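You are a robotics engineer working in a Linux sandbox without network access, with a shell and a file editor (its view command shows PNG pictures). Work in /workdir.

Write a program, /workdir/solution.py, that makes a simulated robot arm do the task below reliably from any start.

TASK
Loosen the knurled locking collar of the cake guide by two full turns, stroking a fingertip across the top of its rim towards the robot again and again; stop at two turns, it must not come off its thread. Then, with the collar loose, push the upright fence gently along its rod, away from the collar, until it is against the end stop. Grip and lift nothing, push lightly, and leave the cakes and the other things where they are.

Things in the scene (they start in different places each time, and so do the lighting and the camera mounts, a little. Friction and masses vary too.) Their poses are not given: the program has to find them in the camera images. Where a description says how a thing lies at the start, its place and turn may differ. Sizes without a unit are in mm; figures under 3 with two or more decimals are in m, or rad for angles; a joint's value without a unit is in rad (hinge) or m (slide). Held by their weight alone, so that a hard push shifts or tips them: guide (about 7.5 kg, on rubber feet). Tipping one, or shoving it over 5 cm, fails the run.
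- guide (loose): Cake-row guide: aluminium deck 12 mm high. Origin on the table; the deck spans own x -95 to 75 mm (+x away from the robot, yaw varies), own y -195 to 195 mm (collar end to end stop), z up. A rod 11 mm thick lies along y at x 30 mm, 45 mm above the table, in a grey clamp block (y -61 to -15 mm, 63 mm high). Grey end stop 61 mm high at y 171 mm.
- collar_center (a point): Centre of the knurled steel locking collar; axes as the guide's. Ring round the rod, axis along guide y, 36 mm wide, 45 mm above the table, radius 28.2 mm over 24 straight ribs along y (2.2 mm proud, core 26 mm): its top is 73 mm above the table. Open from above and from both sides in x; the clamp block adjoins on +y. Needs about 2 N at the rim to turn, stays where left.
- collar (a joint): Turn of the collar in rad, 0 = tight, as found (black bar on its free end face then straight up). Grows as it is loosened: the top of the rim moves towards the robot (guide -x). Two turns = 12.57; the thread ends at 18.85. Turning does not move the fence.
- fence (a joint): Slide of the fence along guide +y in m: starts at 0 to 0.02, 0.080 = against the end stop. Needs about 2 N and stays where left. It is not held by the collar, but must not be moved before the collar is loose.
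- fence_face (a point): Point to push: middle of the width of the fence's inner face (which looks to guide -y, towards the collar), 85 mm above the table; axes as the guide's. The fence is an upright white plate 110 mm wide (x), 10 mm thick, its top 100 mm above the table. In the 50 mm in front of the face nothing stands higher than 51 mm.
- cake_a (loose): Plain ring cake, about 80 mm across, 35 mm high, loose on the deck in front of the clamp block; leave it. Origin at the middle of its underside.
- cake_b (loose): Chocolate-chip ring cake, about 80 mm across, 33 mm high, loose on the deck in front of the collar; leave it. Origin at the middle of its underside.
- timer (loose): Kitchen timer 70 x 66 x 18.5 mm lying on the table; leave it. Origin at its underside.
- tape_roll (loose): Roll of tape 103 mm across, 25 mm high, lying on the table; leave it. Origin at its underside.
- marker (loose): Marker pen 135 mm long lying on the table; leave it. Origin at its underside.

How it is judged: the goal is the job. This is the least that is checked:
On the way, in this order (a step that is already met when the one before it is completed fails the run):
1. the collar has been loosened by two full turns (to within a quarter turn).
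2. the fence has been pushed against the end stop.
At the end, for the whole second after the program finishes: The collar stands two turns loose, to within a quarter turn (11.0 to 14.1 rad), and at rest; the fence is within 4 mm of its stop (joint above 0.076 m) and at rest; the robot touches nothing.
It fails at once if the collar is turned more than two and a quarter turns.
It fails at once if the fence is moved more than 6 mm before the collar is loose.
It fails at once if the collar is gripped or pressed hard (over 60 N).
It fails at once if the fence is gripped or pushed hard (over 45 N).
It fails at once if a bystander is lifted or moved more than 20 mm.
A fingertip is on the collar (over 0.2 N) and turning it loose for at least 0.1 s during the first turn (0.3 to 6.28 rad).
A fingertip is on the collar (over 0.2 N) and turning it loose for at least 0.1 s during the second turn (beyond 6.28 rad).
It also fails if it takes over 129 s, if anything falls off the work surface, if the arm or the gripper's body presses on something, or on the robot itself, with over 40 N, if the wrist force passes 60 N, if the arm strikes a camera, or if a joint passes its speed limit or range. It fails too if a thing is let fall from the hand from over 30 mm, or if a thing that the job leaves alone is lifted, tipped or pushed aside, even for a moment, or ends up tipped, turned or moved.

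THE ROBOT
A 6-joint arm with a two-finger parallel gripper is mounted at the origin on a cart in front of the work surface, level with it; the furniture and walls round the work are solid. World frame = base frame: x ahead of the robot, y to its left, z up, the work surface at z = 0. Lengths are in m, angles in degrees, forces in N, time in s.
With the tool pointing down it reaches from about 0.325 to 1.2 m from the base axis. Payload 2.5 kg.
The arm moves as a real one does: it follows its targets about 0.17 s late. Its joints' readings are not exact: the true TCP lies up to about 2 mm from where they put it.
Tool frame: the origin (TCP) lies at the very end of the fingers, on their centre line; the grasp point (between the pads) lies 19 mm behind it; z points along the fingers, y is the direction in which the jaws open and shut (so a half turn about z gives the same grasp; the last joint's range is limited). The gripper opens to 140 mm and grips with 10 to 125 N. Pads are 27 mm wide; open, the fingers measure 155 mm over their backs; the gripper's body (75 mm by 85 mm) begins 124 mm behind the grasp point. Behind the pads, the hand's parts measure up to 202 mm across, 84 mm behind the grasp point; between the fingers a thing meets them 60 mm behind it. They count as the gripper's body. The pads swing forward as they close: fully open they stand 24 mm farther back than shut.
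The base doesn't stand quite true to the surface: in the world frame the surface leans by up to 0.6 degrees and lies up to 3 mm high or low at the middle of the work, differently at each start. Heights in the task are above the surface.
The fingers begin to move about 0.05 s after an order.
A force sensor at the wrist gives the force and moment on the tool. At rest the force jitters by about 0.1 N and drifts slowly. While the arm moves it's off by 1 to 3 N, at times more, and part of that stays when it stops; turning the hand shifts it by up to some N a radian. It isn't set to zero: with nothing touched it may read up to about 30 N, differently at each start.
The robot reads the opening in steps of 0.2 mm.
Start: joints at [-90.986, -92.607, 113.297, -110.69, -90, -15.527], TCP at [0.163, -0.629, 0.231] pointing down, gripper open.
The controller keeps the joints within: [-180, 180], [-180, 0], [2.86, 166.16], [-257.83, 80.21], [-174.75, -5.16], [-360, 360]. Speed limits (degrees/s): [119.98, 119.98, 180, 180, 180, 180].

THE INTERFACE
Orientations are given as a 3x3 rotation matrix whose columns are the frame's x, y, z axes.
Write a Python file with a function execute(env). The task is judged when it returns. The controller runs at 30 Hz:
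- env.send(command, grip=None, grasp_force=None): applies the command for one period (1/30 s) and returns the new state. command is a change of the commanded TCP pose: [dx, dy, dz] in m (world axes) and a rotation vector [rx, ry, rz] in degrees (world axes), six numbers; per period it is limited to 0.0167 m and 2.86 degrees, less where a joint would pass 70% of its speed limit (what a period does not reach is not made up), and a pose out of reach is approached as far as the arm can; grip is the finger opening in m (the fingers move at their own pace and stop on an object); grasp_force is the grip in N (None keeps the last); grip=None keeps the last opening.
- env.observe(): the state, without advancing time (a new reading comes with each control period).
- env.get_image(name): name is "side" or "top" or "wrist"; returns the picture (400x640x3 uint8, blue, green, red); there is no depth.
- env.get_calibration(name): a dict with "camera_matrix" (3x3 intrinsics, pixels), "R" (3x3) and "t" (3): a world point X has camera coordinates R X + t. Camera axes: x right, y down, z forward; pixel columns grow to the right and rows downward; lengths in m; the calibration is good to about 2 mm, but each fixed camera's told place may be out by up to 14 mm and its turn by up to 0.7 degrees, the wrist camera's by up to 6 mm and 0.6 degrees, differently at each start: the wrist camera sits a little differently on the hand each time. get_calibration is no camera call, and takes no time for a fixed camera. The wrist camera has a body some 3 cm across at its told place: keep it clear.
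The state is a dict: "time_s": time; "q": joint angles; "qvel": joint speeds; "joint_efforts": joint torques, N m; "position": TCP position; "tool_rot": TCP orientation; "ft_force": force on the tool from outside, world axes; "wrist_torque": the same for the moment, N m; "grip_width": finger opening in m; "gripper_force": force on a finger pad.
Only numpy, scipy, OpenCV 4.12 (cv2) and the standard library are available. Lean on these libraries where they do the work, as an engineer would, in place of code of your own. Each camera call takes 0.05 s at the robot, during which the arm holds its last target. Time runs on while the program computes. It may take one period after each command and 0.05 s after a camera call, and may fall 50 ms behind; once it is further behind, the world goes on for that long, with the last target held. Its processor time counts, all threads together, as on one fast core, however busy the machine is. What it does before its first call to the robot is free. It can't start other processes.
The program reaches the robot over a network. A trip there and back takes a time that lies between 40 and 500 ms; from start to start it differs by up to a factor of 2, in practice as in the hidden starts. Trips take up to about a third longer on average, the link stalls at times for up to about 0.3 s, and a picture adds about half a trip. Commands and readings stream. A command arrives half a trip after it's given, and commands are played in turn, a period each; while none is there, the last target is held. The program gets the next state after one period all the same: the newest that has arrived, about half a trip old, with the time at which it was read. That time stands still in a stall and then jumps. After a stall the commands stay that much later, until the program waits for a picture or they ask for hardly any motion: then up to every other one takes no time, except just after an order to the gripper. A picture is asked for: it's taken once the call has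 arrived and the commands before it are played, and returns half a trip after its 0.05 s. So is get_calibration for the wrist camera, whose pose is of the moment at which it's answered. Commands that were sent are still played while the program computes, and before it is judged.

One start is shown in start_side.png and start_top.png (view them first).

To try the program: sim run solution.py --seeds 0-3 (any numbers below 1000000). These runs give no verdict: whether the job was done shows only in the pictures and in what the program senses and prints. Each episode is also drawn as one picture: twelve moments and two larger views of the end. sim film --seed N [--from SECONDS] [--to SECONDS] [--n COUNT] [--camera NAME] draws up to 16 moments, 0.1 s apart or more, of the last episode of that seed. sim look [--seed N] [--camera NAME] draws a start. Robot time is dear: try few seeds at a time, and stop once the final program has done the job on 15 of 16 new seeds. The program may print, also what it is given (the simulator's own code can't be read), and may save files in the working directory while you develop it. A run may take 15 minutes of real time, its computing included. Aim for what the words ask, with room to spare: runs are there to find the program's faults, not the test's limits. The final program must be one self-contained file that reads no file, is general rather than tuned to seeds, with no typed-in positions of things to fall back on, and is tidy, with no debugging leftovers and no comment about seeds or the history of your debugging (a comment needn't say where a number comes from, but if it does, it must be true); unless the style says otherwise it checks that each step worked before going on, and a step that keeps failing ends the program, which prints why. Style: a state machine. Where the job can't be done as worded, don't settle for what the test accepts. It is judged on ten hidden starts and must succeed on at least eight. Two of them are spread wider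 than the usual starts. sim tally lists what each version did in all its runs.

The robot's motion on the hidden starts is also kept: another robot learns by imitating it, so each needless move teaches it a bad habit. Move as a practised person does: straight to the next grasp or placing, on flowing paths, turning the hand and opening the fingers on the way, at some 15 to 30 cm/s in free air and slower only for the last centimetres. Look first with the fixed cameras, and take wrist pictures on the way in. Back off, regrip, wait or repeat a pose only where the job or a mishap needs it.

View /workdir/start_side.png

View /workdir/start_top.png

```bash
cd /workdir; ls -la; sim --help; sim run --help; sim look --help; sim film --help; nproc; python3 -V
```

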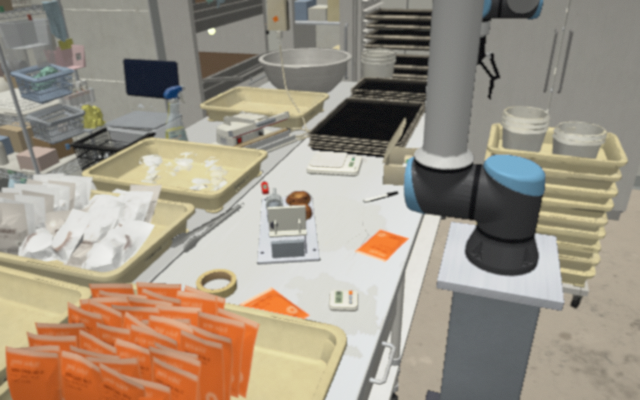

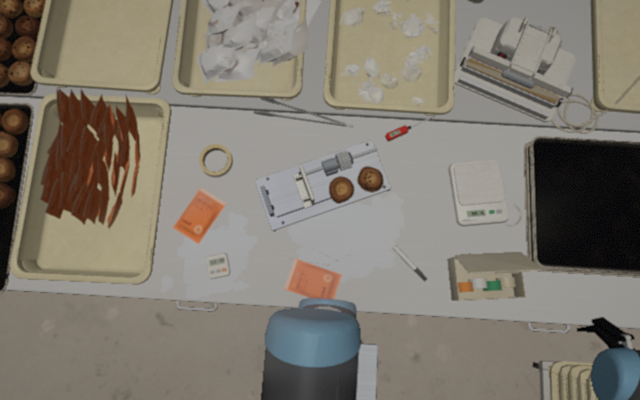

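```text
total 672
drwxr-xr-x  3 agent agent   4096 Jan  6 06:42 .
drwxr-xr-x 23 root  root    4096 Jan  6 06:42 ..
drwxr-xr-x  2 agent agent   4096 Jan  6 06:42 pics
-rw-r--r--  1 agent agent 340961 Jan  1  1970 start_side.png
-rw-r--r--  1 agent agent 327863 Jan  1  1970 start_top.png
usage: sim [-h] {run,look,film,tally} ...

positional arguments:
  {run,look,film,tally}

options:
  -h, --help            show this help message and exit
usage: sim run [-h] [--seeds SEEDS] [--film] program

positional arguments:
  program

options:
  -h, --help     show this help message and exit
  --seeds SEEDS
  --film
usage: sim look [-h] [--seed SEED] [--camera CAMERA]

options:
  -h, --help       show this help message and exit
  --seed SEED
  --camera CAMERA
usage: sim film [-h] [--seed SEED] [--from START] [--to STOP] [--n N]
                [--camera CAMERA]

options:
  -h, --help       show this help message and exit
  --seed SEED
  --from START
  --to STOP
  --n N
  --camera CAMERA
4
Python 3.13.15
```

```bash
cd /workdir; for s in 0 1 2; do sim look --seed $s; done; sim look --seed 0 --camera wrist; ls pics; sim tally; python3 -c "import cv2,scipy,numpy;print(cv2.__version__,scipy.__version__,numpy.__version__)"
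```

```text
picture: /workdir/pics/look_1.png
picture: /workdir/pics/look_2.png
picture: /workdir/pics/look_3.png
picture: /workdir/pics/look_4.png
look_1.png
look_2.png
look_3.png
look_4.png
no runs yet
4.12.0 1.16.1 2.3.5
```

View /workdir/pics/look_1.png

View /workdir/pics/look_2.png

View /workdir/pics/look_4.png

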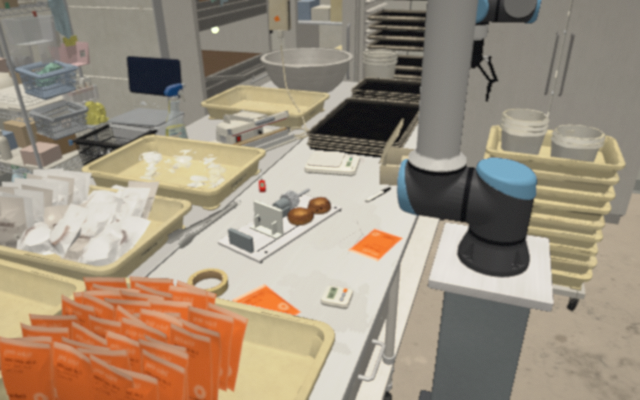

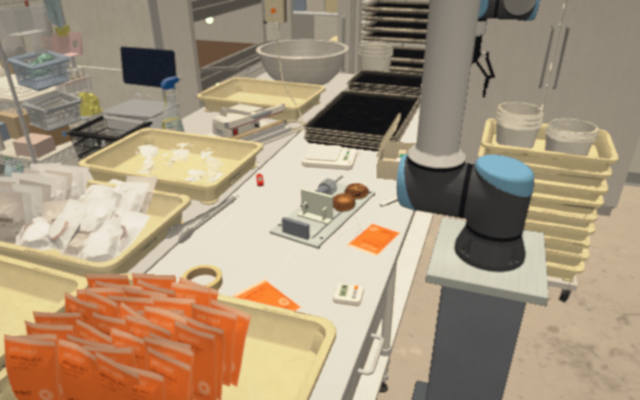

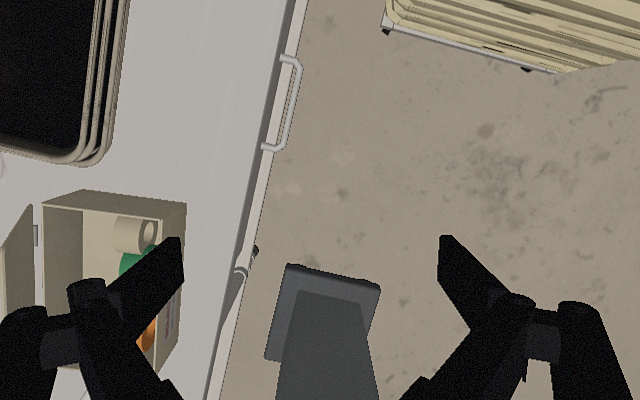

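```bash
cd /workdir; mkdir -p data; cat > probe.py <<'E'
import numpy as np, cv2
def execute(env):
    np.set_printoptions(precision=4,suppress=True)
    print(env.observe())
    for n in ('top','side','wrist'):
        print(n, env.get_calibration(n))
        cv2.imwrite(f'/workdir/data/p_{n}.png', env.get_image(n))
        print(env.observe()['time_s'])
    for i in range(10): print(env.send([0]*6)['time_s'],end=' ')
E
sim run probe.py --seeds 0; for s in $(seq 0 23); do f=$(sim look --seed $s --camera top | awk '{print $2}'); cp $f data/top_$s.png; done
python3 -c "
import cv2,numpy as np
ims=[cv2.imread(f'data/top_{s}.png')[80:320,150:490] for s in range(24)]
cv2.imwrite('m.png',np.vstack([np.hstack(ims[i*6:i*6+6]) for i in range(4)]))"; ls data
```

View /workdir/m.png

```text
seed 0: ran (2.98 s)
  peaks (forces smoothed over 0.04 s; joint_speed as a share of its limit): {'wrist_N': 0.04, 'joint_speed': 0.0}
  printed:
    {'time_s': 0.0, 'q': array([ -90.9869,  -92.6078,  113.299 , -110.6893,  -90.0003,  -15.5302]), 'qvel': array([ 0.0472, -0.027 , -0.1191, -0.036 , -0.1138, -0.0007]), 'joint_efforts': array([ -0.1516, -39.6639, -44.8039,  -4.2955,  -0.0126,   0.0083]), 'position': array([ 0.1632, -0.6292,  0.2312]), 'tool_rot': array([[ 0.2511, -0.968 , -0.    ],
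           [-0.968 , -0.2511,  0.    ],
           [-0.    , -0.    , -1.    ]]), 'ft_force': array([  3.8982,   7.5762, -12.6955]), 'wrist_torque': array([ 0.2621, -0.0131,  0.0735]), 'gripper_force': 0.0, 'grip_width': 0.13991900000000002}
    top {'camera_matrix': array([[459.944 ,   0.    , 317.2036],
           [  0.    , 459.944 , 209.2998],
           [  0.    ,   0.    ,   1.    ]]), 'R': array([[-0.0102, -0.9999, -0.0052],
           [-0.9794,  0.011 , -0.2016],
           [ 0.2017,  0.003 , -0.9794]]), 't': array([0.0594, 0.5367, 1.2899])}
    0.2333
    side {'camera_matrix': array([[499.6254,   0.    , 315.9005],
           [  0.    , 499.6254, 205.3179],
           [  0.    ,   0.    ,   1.    ]]), 'R': array([[-0.9361, -0.3516, -0.0105],
           [-0.1584,  0.448 , -0.8799],
           [ 0.3141, -0.822 , -0.4751]]), 't': array([0.4854, 0.1286, 1.3795])}
    0.5833
    wrist {'camera_matrix': array([[384.2084,   0.    , 325.6123],
           [  0.    , 384.2084, 199.158 ],
           [  0.    ,   0.    ,   1.    ]]), 'R': array([[-0.9681, -0.2507, -0.0003],
           [-0.2441,  0.9422,  0.2294],
           [-0.0573,  0.2222, -0.9733]]), 't': array([-0.0089,  0.6014,  0.609 ])}
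    1.1417
    1.1667 1.2083 1.2417 1.275 1.3083 1.3333 1.375 1.4083 1.425 1.475 
seed 0 drawn, picture: /workdir/pics/film_1_0.png
1 run
p_side.png
p_top.png
p_wrist.png
top_0.png
top_1.png
top_10.png
top_11.png
top_12.png
top_13.png
top_14.png
top_15.png
top_16.png
top_17.png
top_18.png
top_19.png
top_2.png
top_20.png
top_21.png
top_22.png
top_23.png
top_3.png
top_4.png
top_5.png
top_6.png
top_7.png
top_8.png
top_9.png
```

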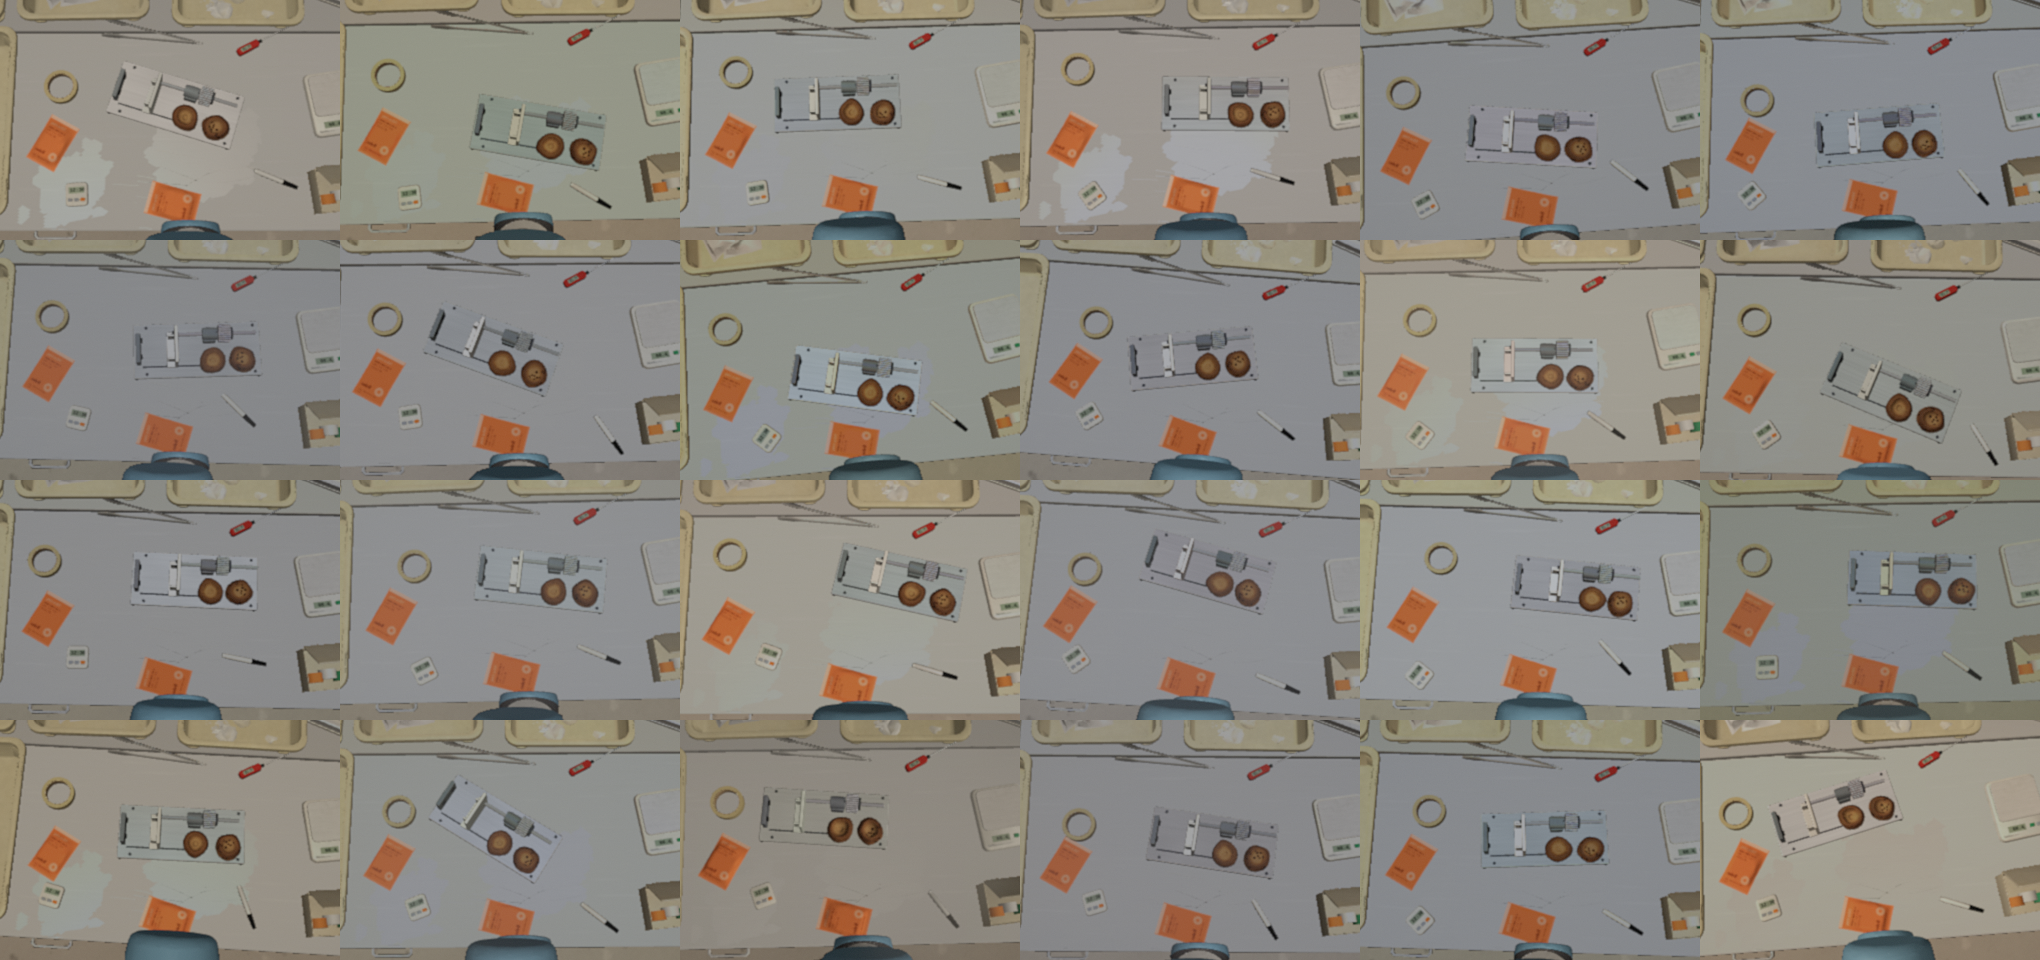

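```bash
cd /workdir; python3 -c "
import cv2,numpy as np
a=cv2.resize(cv2.imread('data/top_10.png')[160:250,265:415],None,fx=7,fy=7,interpolation=cv2.INTER_CUBIC)
b=cv2.resize(cv2.imread('data/p_side.png')[175:265,205:355],None,fx=7,fy=7,interpolation=cv2.INTER_CUBIC)
cv2.imwrite('m.png',np.vstack([a,b]))"
```

View /workdir/m.png

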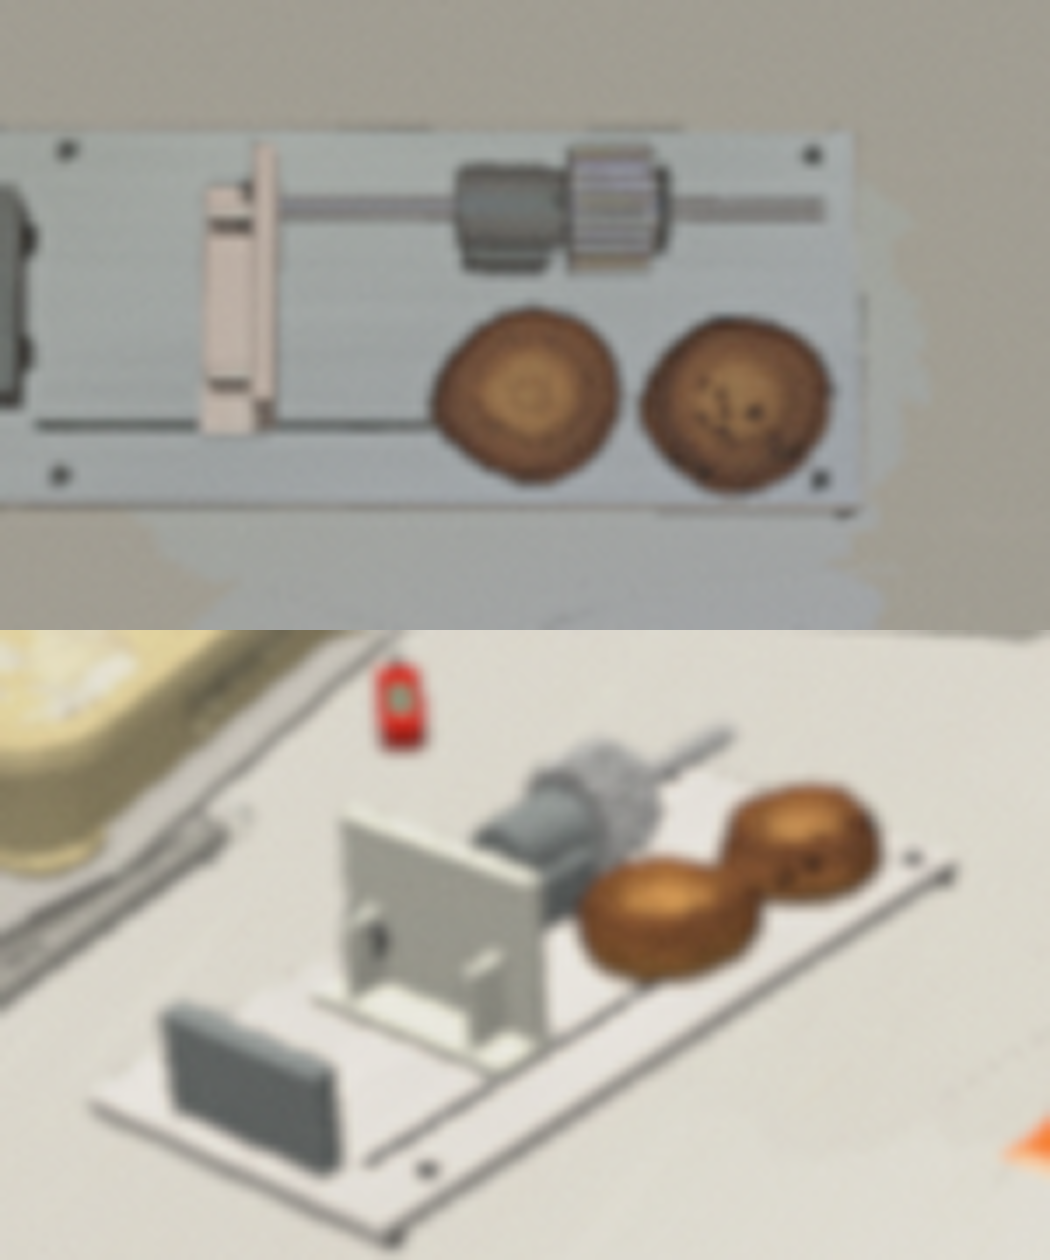

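```bash
cd /workdir; cat > rect.py <<'E'
import cv2,numpy as np
cal=dict(camera_matrix=np.array([[459.944,0,317.2036],[0,459.944,209.2998],[0,0,1]]),R=np.array([[-0.0102,-0.9999,-0.0052],[-0.9794,0.011,-0.2016],[0.2017,0.003,-0.9794]]),t=np.array([0.0594,0.5367,1.2899]))
def back(px,z,cal=cal):
    C=-cal['R'].T@cal['t']; d=cal['R'].T@np.linalg.inv(cal['camera_matrix'])@[px[0],px[1],1]
    return C+d*(z-C[2])/d[2]
if __name__=='__main__':
    im=cv2.imread('data/p_top.png'); cv2.imwrite('m.png',cv2.resize(im[130:240,245:405],None,fx=8,fy=8,interpolation=cv2.INTER_CUBIC))
E
python3 rect.py
```

View /workdir/m.png

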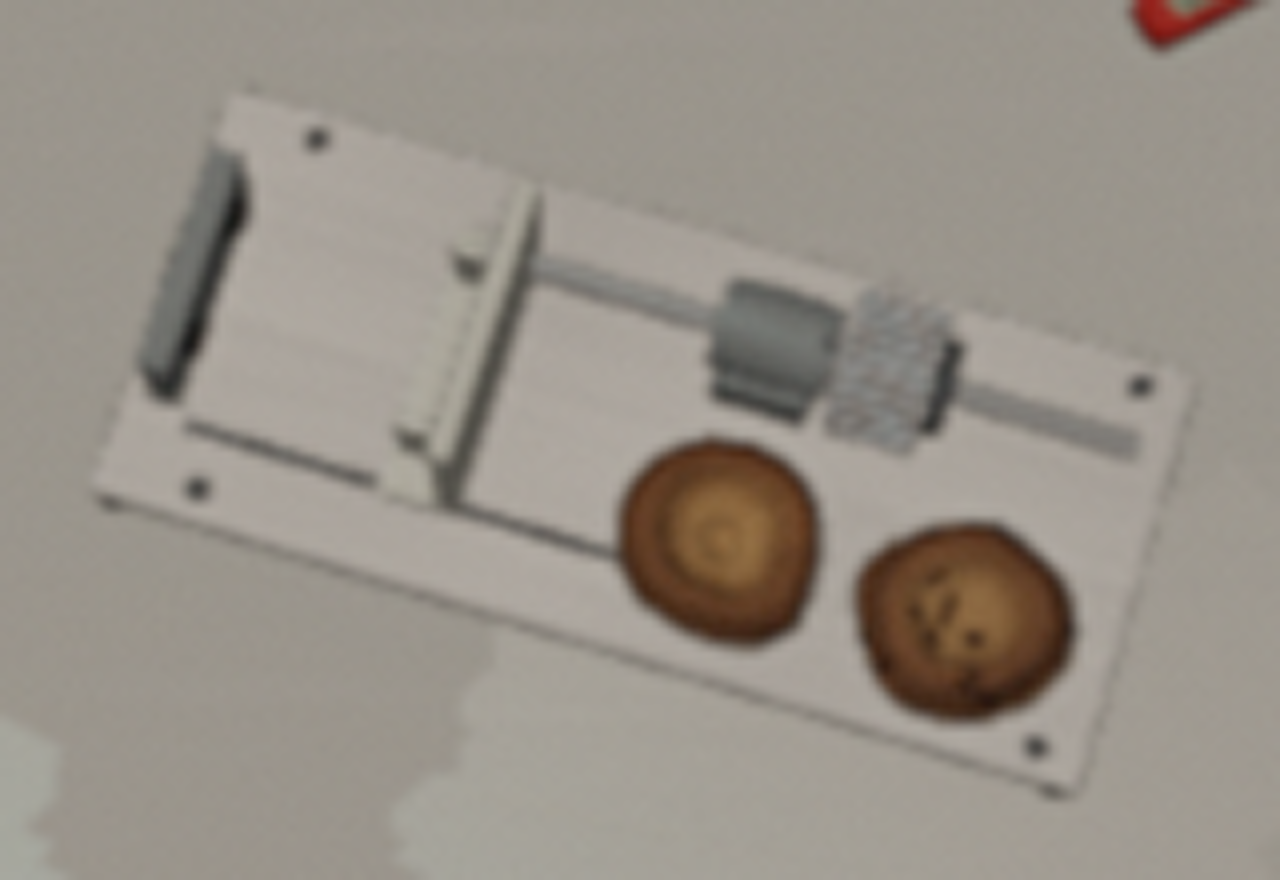

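```bash
cd /workdir; cat > t.py <<'E'
from rect import *
np.set_printoptions(precision=1,suppress=True)
f=lambda u,v,z: back(((u+.5)/8-.5+245,(v+.5)/8-.5+130),z)
c=np.array([f(232,90,.012),f(1197,372,.012),f(1078,790,.012),f(92,485,.012)])
print(c*1000)
ey=(c[0]-c[1]+c[3]-c[2]);print(np.linalg.norm(ey)/2);ey/=np.linalg.norm(ey);ex=np.array([ey[1],-ey[0],0]);o=c.mean(0)+.01*ex;o[2]=0
print(o*1000,np.degrees(np.arctan2(ex[1],ex[0])))
for n,p in dict(s1=(316,138,.012),s2=(1140,386,.012),s3=(1036,746,.012),s4=(197,488,.012),ca=(720,540,.04),cb=(965,620,.04),st1=(225,150,.061),st2=(150,370,.061),f1=(528,182,.1),f2=(440,458,.1),col=(890,368,.06),rod=(1138,446,.045),l1=(186,427,.012),l2=(615,553,.012),cl=(775,335,.06)).items():
    w=f(*p)-o;print(n,np.array([w@ex,w@ey])*1000)
E
python3 t.py
```

```text
[[ 765.5  187.5   12. ]
 [ 647.4 -182.9   12. ]
 [ 486.  -131.4   12. ]
 [ 607.7  239.5   12. ]]
0.38957724888729367
[636.1  25.1   0. ] -17.92970130649875
s1 [ 64.1 157. ]
s2 [  62.9 -175.2]
s3 [ -83.3 -175.5]
s4 [-82.3 156.6]
ca [-49.2 -40.5]
cb [ -51.3 -135.8]
st1 [ 34.3 179.1]
st2 [-54.9 178.6]
f1 [43.6 62.4]
f2 [-64.1  61.3]
col [ 27.2 -82.2]
rod [  30.2 -178.6]
l1 [-60.8 168.3]
l2 [-59.3  -2.9]
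cl [ 26.8 -38. ]
```

```bash
cd /workdir; cat > lib.py <<'E'
import cv2
import numpy as np
from scipy.ndimage import map_coordinates
from scipy.optimize import least_squares
from scipy.spatial.transform import Rotation

DT = 1 / 30
SCREWS = np.array([[.063, .157, .012], [.063, -.175, .012], [-.083, -.175, .012], [-.083, .157, .012]])

def turn(axis, angle):
    return Rotation.from_euler(axis, angle).as_matrix()

def project(cal, points):
    p = (np.asarray(points) @ cal["R"].T + cal["t"]) @ cal["camera_matrix"].T
    return p[..., :2] / p[..., 2:]

def sample(image, cal, points):
    px = project(cal, points).astype(np.float32)
    return cv2.remap(image, px[..., 0], px[..., 1], cv2.INTER_LINEAR, borderMode=cv2.BORDER_REPLICATE)

def rough_guide(image, cal):
    cell = 0.005
    xs, ys = np.arange(0.15, 1.15, cell), np.arange(-0.65, 0.65, cell)
    gx, gy = np.meshgrid(xs, ys, indexing="ij")
    plan = sample(image, cal, np.dstack([gx, gy, np.full_like(gx, 0.04)])).astype(np.float32)
    plan /= np.median(plan[60:130, 80:180], axis=(0, 1))
    warm = np.clip(2 * (plan[..., 2] - plan[..., 0]) / (plan[..., 2] + plan[..., 0] + 0.05), 0, 1)
    dark = np.clip(2.5 * (1 - plan[..., 2]), 0, 1)
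    scene = np.dstack([warm, dark]).astype(np.float32)
    half = 42
    u, v = np.meshgrid(*[np.arange(-half, half + 1) * cell] * 2, indexing="ij")
    best = (-1,)
    for yaw in np.radians(np.arange(-60, 61, 4)):
        x, y = np.cos(yaw) * u + np.sin(yaw) * v, np.cos(yaw) * v - np.sin(yaw) * u
        cakes = (np.hypot(x + .05, y + .04) < .04) | (np.hypot(x + .05, y + .135) < .04)
        grey = ((abs(x + .01) < .045) & (abs(y - .178) < .009)) | ((abs(x - .026) < .023) & (abs(y + .038) < .023))
        model = cv2.GaussianBlur(np.dstack([cakes, grey + 0.7 * cakes]).astype(np.float32), (0, 0), 1)
        _, score, _, (col, row) = cv2.minMaxLoc(cv2.matchTemplate(scene, model, cv2.TM_CCOEFF_NORMED))
        if score > best[0]:
            best = (score, np.array([xs[row + half], ys[col + half], 0]), yaw)
    return best

def dark_dots(image, size):
    grey = cv2.cvtColor(image, cv2.COLOR_BGR2GRAY).astype(np.float32)
    grey = cv2.GaussianBlur(grey, (0, 0), 0.7)
    ...
E
cat > t.py <<'E'
from lib import *
from rect import cal
import time
out=[]
for s in range(24):
    im=cv2.imread(f'data/top_{s}.png');t=time.process_time();sc,o,yaw=rough_guide(im,cal);print(s,round(sc,2),o,np.degrees(yaw).round(),time.process_time()-t)
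    for p in project(cal,SCREWS@turn('z',yaw).T+o): cv2.circle(im,tuple(int(round(a)) for a in p),5,(0,0,255),1)
    out.append(im[80:320,150:490])
cv2.imwrite('m.png',np.vstack([np.hstack(out[i*6:i*6+6]) for i in range(4)]))
E
python3 t.py
```

View /workdir/m.png

```text
0 0.78 [0.63  0.025 0.   ] -16.0 0.09118214499999999
1 0.67 [ 0.55  -0.045  0.   ] -12.0 0.09292819600000013
2 0.79 [0.64  0.085 0.   ] 0.0 0.09272887600000002
3 0.78 [ 0.635 -0.065  0.   ] 0.0 0.08995835500000005
4 0.76 [0.54  0.035 0.   ] -4.0 0.0890429049999999
5 0.7 [0.54 0.02 0.  ] 4.0 0.08989048499999996
6 0.73 [ 0.62  -0.035  0.   ] 0.0 0.09140815499999988
7 0.8 [0.62 0.09 0.  ] -20.0 0.08959523399999991
8 0.69 [0.525 0.025 0.   ] -8.0 0.09123741500000015
9 0.82 [0.595 0.04  0.   ] 4.0 0.08797732399999991
10 0.7 [0.57 0.03 0.  ] 0.0 0.08951069499999997
11 0.65 [ 0.49 -0.02  0.  ] -24.0 0.09388034600000017
12 0.7 [ 0.645 -0.035  0.   ] -4.0 0.09133843499999994
13 0.74 [ 0.65 -0.05  0.  ] -8.0 0.09161589499999989
14 0.73 [ 0.645 -0.11   0.   ] -16.0 0.0925291060000002
15 0.65 [ 0.675 -0.015  0.   ] -16.0 0.08909699400000015
16 0.76 [ 0.625 -0.1    0.   ] -8.0 0.0965031569999999
17 0.69 [ 0.65 -0.09  0.  ] -4.0 0.09672629700000002
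18 0.78 [0.605 0.005 0.   ] -4.0 0.09395814599999985
19 0.75 [0.625 0.085 0.   ] -32.0 0.09251828500000014
20 0.77 [0.655 0.12  0.   ] -4.0 0.09312564600000028
21 0.75 [ 0.58  -0.025  0.   ] -8.0 0.09521173700000007
22 0.81 [5.90000000e-01 5.55111512e-16 0.00000000e+00] 0.0 0.09636469699999983
23 0.71 [0.67  0.155 0.   ] 20.0 0.09586628699999977
```

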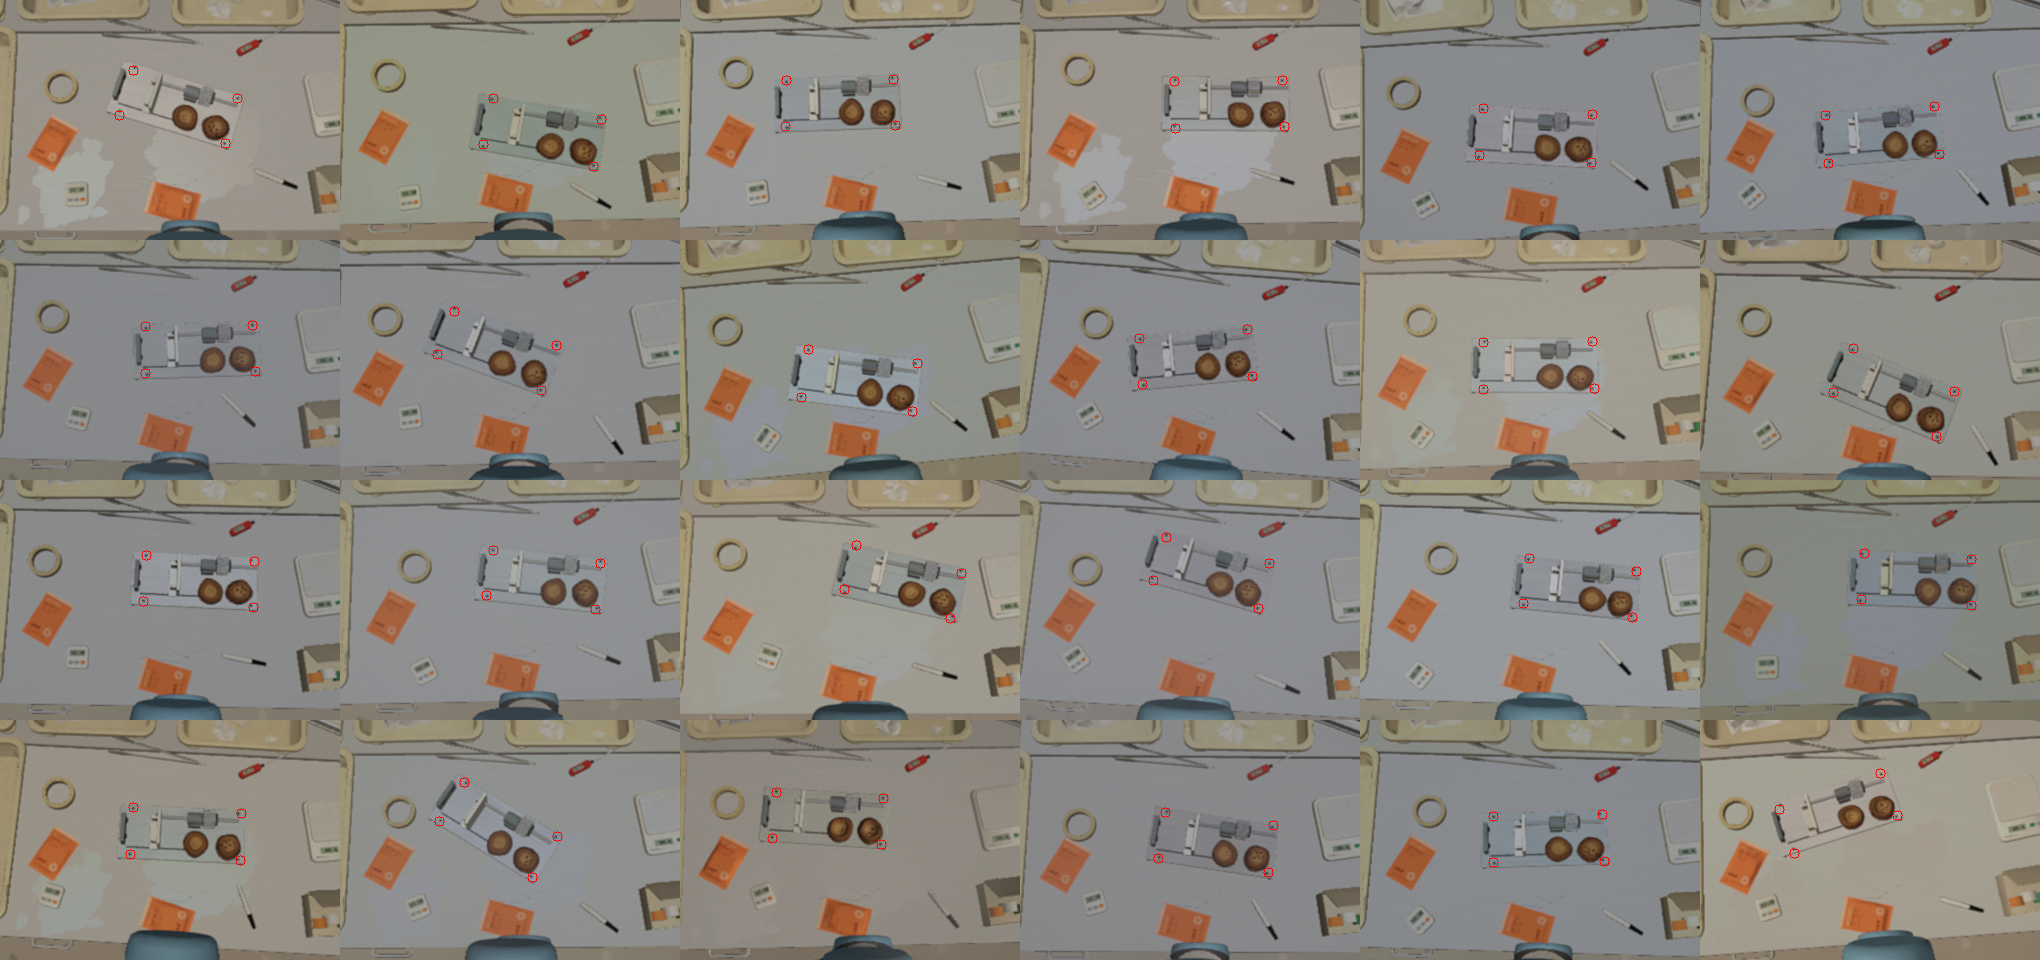

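```bash
cd /workdir; cat > ex_tail.py <<'E'
import pickle
class Arm:
    def __init__(s,env):
        s.env=env; s.st=env.observe(); s.p=s.st['position'].copy(); s.R=s.st['tool_rot'].copy(); s.log=[]; s.pics=[]; s.tag=''
    def step(s,p,R=None,grip=None):
        R=s.R if R is None else R
        s.st=s.env.send(np.r_[p-s.p,Rotation.from_matrix(R@s.R.T).as_rotvec(degrees=True)],grip=grip)
        s.p=np.array(p);s.R=R; s.log.append((s.tag,s.p.copy(),s.st))
    def move(s,p,R=None,v=.2,grip=None,T=None):
        R=s.R if R is None else R
        p0,R0=s.p.copy(),s.R.copy(); rv=Rotation.from_matrix(R@R0.T).as_rotvec()
        n=int(30*(T or max(.5,1.6*np.linalg.norm(p-p0)/v,2*np.linalg.norm(rv))))
        for i in range(1,n+1):
            a=.5-.5*np.cos(np.pi*i/n); s.step(p0+a*(p-p0),Rotation.from_rotvec(a*rv).as_matrix()@R0,grip)
    def hold(s,n):
        for i in range(n): s.step(s.p)
    def pic(s,name='wrist'):
        im=s.env.get_image(name);c=s.env.get_calibration(name);s.pics.append((im,c,s.env.observe(),s.p.copy()));return im,c
E
cat lib.py ex_tail.py > ex1.py; cat >> ex1.py <<'E'
def execute(env):
    a=Arm(env); im,c=a.pic('top'); sc,o,yaw=rough_guide(im,c); G=turn('z',yaw); print(o,yaw)
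    D=np.array([[0,-1,0],[-1,0,0],[0,0,-1.]])
    W=lambda *p:o+G@np.array(p)
    a.move(W(.0,-.11,.18),G@D,v=.3,grip=0); a.hold(12); a.pic()
    a.move(W(.03,-.08,.12)); a.hold(12); a.pic()
    a.move(W(.03,-.08,.09)); a.hold(12); a.pic()
    a.move(W(.065,-.08,.085)); a.hold(12); a.pic()
    a.move(W(.065,-.08,.085),G@turn('x',.25)@D); a.hold(12); a.pic()
    a.move(W(.03,-.08,.088),G@D); a.hold(15); f0=a.st['ft_force']; a.tag='touch'
    for i in range(400):
        a.step(a.p-[0,0,.00012])
        if a.st['ft_force'][2]-f0[2]>6: break
    a.tag='hold';a.hold(20); a.pic(); a.tag='up'
    a.move(a.p+[0,0,.004],T=1.5);a.hold(10)
    pickle.dump((a.log,a.pics,o,yaw),open('/workdir/data/ex1.pk','wb'))
E
sim run ex1.py --seeds 0; python3 -c "
import pickle,cv2,numpy as np
np.set_printoptions(precision=2,suppress=True)
log,pics,o,yaw=pickle.load(open('data/ex1.pk','rb'))
ims=[p[0] for p in pics[1:]]
cv2.imwrite('m.png',np.vstack([np.hstack(ims[i*2:i*2+2]) for i in range(3)]))
L=[l for l in log if l[0]]
for t,p,s in L[-115::2]: print(t,round(s['time_s'],2),p*1e3,s['position']*1e3,s['ft_force']-L[0][2]['ft_force'],s['grip_width'])
"
```

View /workdir/m.png

```text
seed 0: ran (20.81 s, 0.11 s of it while the program computed)
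  peaks (forces smoothed over 0.04 s; joint_speed as a share of its limit): {'wrist_N': 29.07, 'joint_speed': 0.27}
  printed:
    [0.63  0.025 0.   ] -0.2792526803190927
seed 0 drawn, picture: /workdir/pics/film_2_0.png
1 run
touch 14.96 [636.79 -60.17  77.32] [636.79 -60.21  78.67] [-0.16  0.07  0.3 ] 0.0
touch 15.02 [636.79 -60.17  77.08] [636.81 -60.19  78.47] [-0.3  -0.09  0.09] 0.0
touch 15.09 [636.79 -60.17  76.84] [636.8  -60.18  78.2 ] [-0.24  0.16  0.29] 0.0
touch 15.15 [636.79 -60.17  76.6 ] [636.78 -60.18  77.95] [-0.4   0.14  0.22] 0.0
touch 15.22 [636.79 -60.17  76.36] [636.8  -60.18  77.73] [-0.14  0.1   0.37] 0.0
touch 15.29 [636.79 -60.17  76.12] [636.8  -60.21  77.49] [-0.21  0.18  0.21] 0.0
touch 15.34 [636.79 -60.17  75.88] [636.8 -60.2  77.3] [-0.26 -0.02  0.13] 0.0
touch 15.42 [636.79 -60.17  75.64] [636.78 -60.19  77.04] [-0.33 -0.11  0.37] 0.0
touch 15.48 [636.79 -60.17  75.4 ] [636.78 -60.19  76.77] [-0.31  0.04  0.36] 0.0
touch 15.56 [636.79 -60.17  75.16] [636.78 -60.18  76.49] [-0.19 -0.24  0.27] 0.0
touch 15.62 [636.79 -60.17  74.92] [636.81 -60.19  76.33] [ 0.15 -0.09  0.36] 0.0
touch 15.68 [636.79 -60.17  74.68] [636.79 -60.18  76.06] [0.17 0.   0.13] 0.0
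touch 15.76 [636.79 -60.17  74.44] [636.82 -60.18  75.8 ] [0.23 0.07 0.24] 0.0
touch 15.82 [636.79 -60.17  74.2 ] [636.81 -60.2   75.57] [-0.02  0.11  0.15] 0.0
touch 15.88 [636.79 -60.17  73.96] [636.8  -60.18  75.35] [0.07 0.11 0.14] 0.0
touch 15.95 [636.79 -60.17  73.72] [636.8  -60.18  75.12] [-0.07  0.26  0.19] 0.0
touch 16.02 [636.79 -60.17  73.48] [636.79 -60.22  74.83] [-0.02 -0.06  0.27] 0.0
touch 16.07 [636.79 -60.17  73.24] [636.79 -60.23  74.66] [-0.06  0.1   0.35] 0.0
touch 16.16 [636.79 -60.17  73.  ] [636.75 -60.18  74.33] [-0.42  0.29  1.6 ] 0.0
touch 16.22 [636.79 -60.17  72.76] [636.85 -60.21  74.24] [-1.94  0.65  4.96] 0.0
hold 16.28 [636.79 -60.17  72.64] [636.95 -60.23  74.14] [-3.71  1.2   8.6 ] 0.0
hold 16.36 [636.79 -60.17  72.64] [637.05 -60.29  74.08] [-5.44  1.73 12.8 ] 0.0
hold 16.4 [636.79 -60.17  72.64] [637.08 -60.31  73.97] [-6.9   2.04 15.21] 0.0
hold 16.48 [636.79 -60.17  72.64] [637.18 -60.28  73.88] [-8.98  2.79 19.89] 0.0
hold 16.55 [636.79 -60.17  72.64] [637.23 -60.33  73.81] [-10.8    3.47  23.39] 0.0
hold 16.62 [636.79 -60.17  72.64] [637.29 -60.37  73.79] [-11.66   3.6   25.13] 0.0
hold 16.68 [636.79 -60.17  72.64] [637.28 -60.37  73.78] [-12.29   3.86  25.81] 0.0
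hold 16.75 [636.79 -60.17  72.64] [637.26 -60.33  73.72] [-12.49   3.93  26.19] 0.0
hold 16.82 [636.79 -60.17  72.64] [637.26 -60.34  73.74] [-12.43   3.9   26.26] 0.0
hold 16.88 [636.79 -60.17  72.64] [637.32 -60.38  73.77] [-12.34   3.84  26.24] 0.0
up 17.5 [636.79 -60.17  72.64] [637.27 -60.35  73.75] [-12.49   3.83  26.28] 0.0
up 17.57 [636.79 -60.17  72.68] [637.3  -60.34  73.74] [-12.45   3.88  26.07] 0.0
up 17.62 [636.79 -60.17  72.76] [637.3  -60.36  73.73] [-12.42   3.81  26.19] 0.0
up 17.69 [636.79 -60.17  72.87] [637.29 -60.36  73.73] [-12.41   3.86  26.19] 0.0
up 17.77 [636.79 -60.17  73.02] [637.3  -60.37  73.77] [-12.51   3.81  26.18] 0.0
up 17.83 [636.79 -60.17  73.2 ] [637.29 -60.33  73.77] [-12.31   3.85  25.78] 0.0
up 17.9 [636.79 -60.17  73.41] [637.26 -60.31  73.74] [-11.85   3.74  25.  ] 0.0
up 17.95 [636.79 -60.17  73.64] [637.27 -60.35  73.81] [-11.45   3.65  24.11] 0.0
up 18.02 [636.79 -60.17  73.89] [637.23 -60.33  73.83] [-10.42   3.25  22.24] 0.0
up 18.1 [636.79 -60.17  74.16] [637.24 -60.34  73.93] [-9.09  2.78 19.48] 0.0
up 18.16 [636.79 -60.17  74.43] [637.21 -60.32  73.95] [-7.92  2.45 17.01] 0.0
up 18.23 [636.79 -60.17  74.71] [637.13 -60.29  74.01] [-6.36  1.8  13.77] 0.0
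up 18.3 [636.79 -60.17  74.99] [637.08 -60.28  74.11] [-4.24  1.34  9.91] 0.0
up 18.36 [636.79 -60.17  75.26] [637.02 -60.25  74.19] [-3.01  0.95  6.95] 0.0
up 18.43 [636.79 -60.17  75.52] [636.94 -60.23  74.28] [-1.62  0.51  3.53] 0.0
up 18.5 [636.79 -60.17  75.76] [636.84 -60.21  74.42] [-0.39 -0.03  0.61] 0.0
up 18.56 [636.79 -60.17  75.98] [636.81 -60.22  74.59] [-0.32  0.05  0.43] 0.0
up 18.62 [636.79 -60.17  76.17] [636.81 -60.18  74.83] [-0.22  0.24 -0.  ] 0.0
up 18.68 [636.79 -60.17  76.34] [636.8  -60.18  75.07] [-0.2   0.16  0.21] 0.0
up 18.76 [636.79 -60.17  76.47] [636.79 -60.19  75.34] [-0.17  0.09  0.3 ] 0.0
up 18.82 [636.79 -60.17  76.56] [636.79 -60.2   75.57] [-0.18  0.41  0.21] 0.0
up 18.89 [636.79 -60.17  76.62] [636.82 -60.21  75.86] [0.01 0.09 0.21] 0.0
up 18.96 [636.79 -60.17  76.64] [636.8  -60.21  76.02] [-0.04  0.06  0.24] 0.0
up 19.02 [636.79 -60.17  76.64] [636.78 -60.17  76.18] [-0.09 -0.11  0.05] 0.0
up 19.1 [636.79 -60.17  76.64] [636.79 -60.2   76.37] [ 0.02 -0.05  0.18] 0.0
up 19.16 [636.79 -60.17  76.64] [636.81 -60.21  76.5 ] [-0.15 -0.01  0.23] 0.0
up 19.23 [636.79 -60.17  76.64] [636.79 -60.19  76.56] [-0.06  0.05  0.31] 0.0
up 19.3 [636.79 -60.17  76.64] [636.8  -60.2   76.63] [-0.17  0.06  0.19] 0.0
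```

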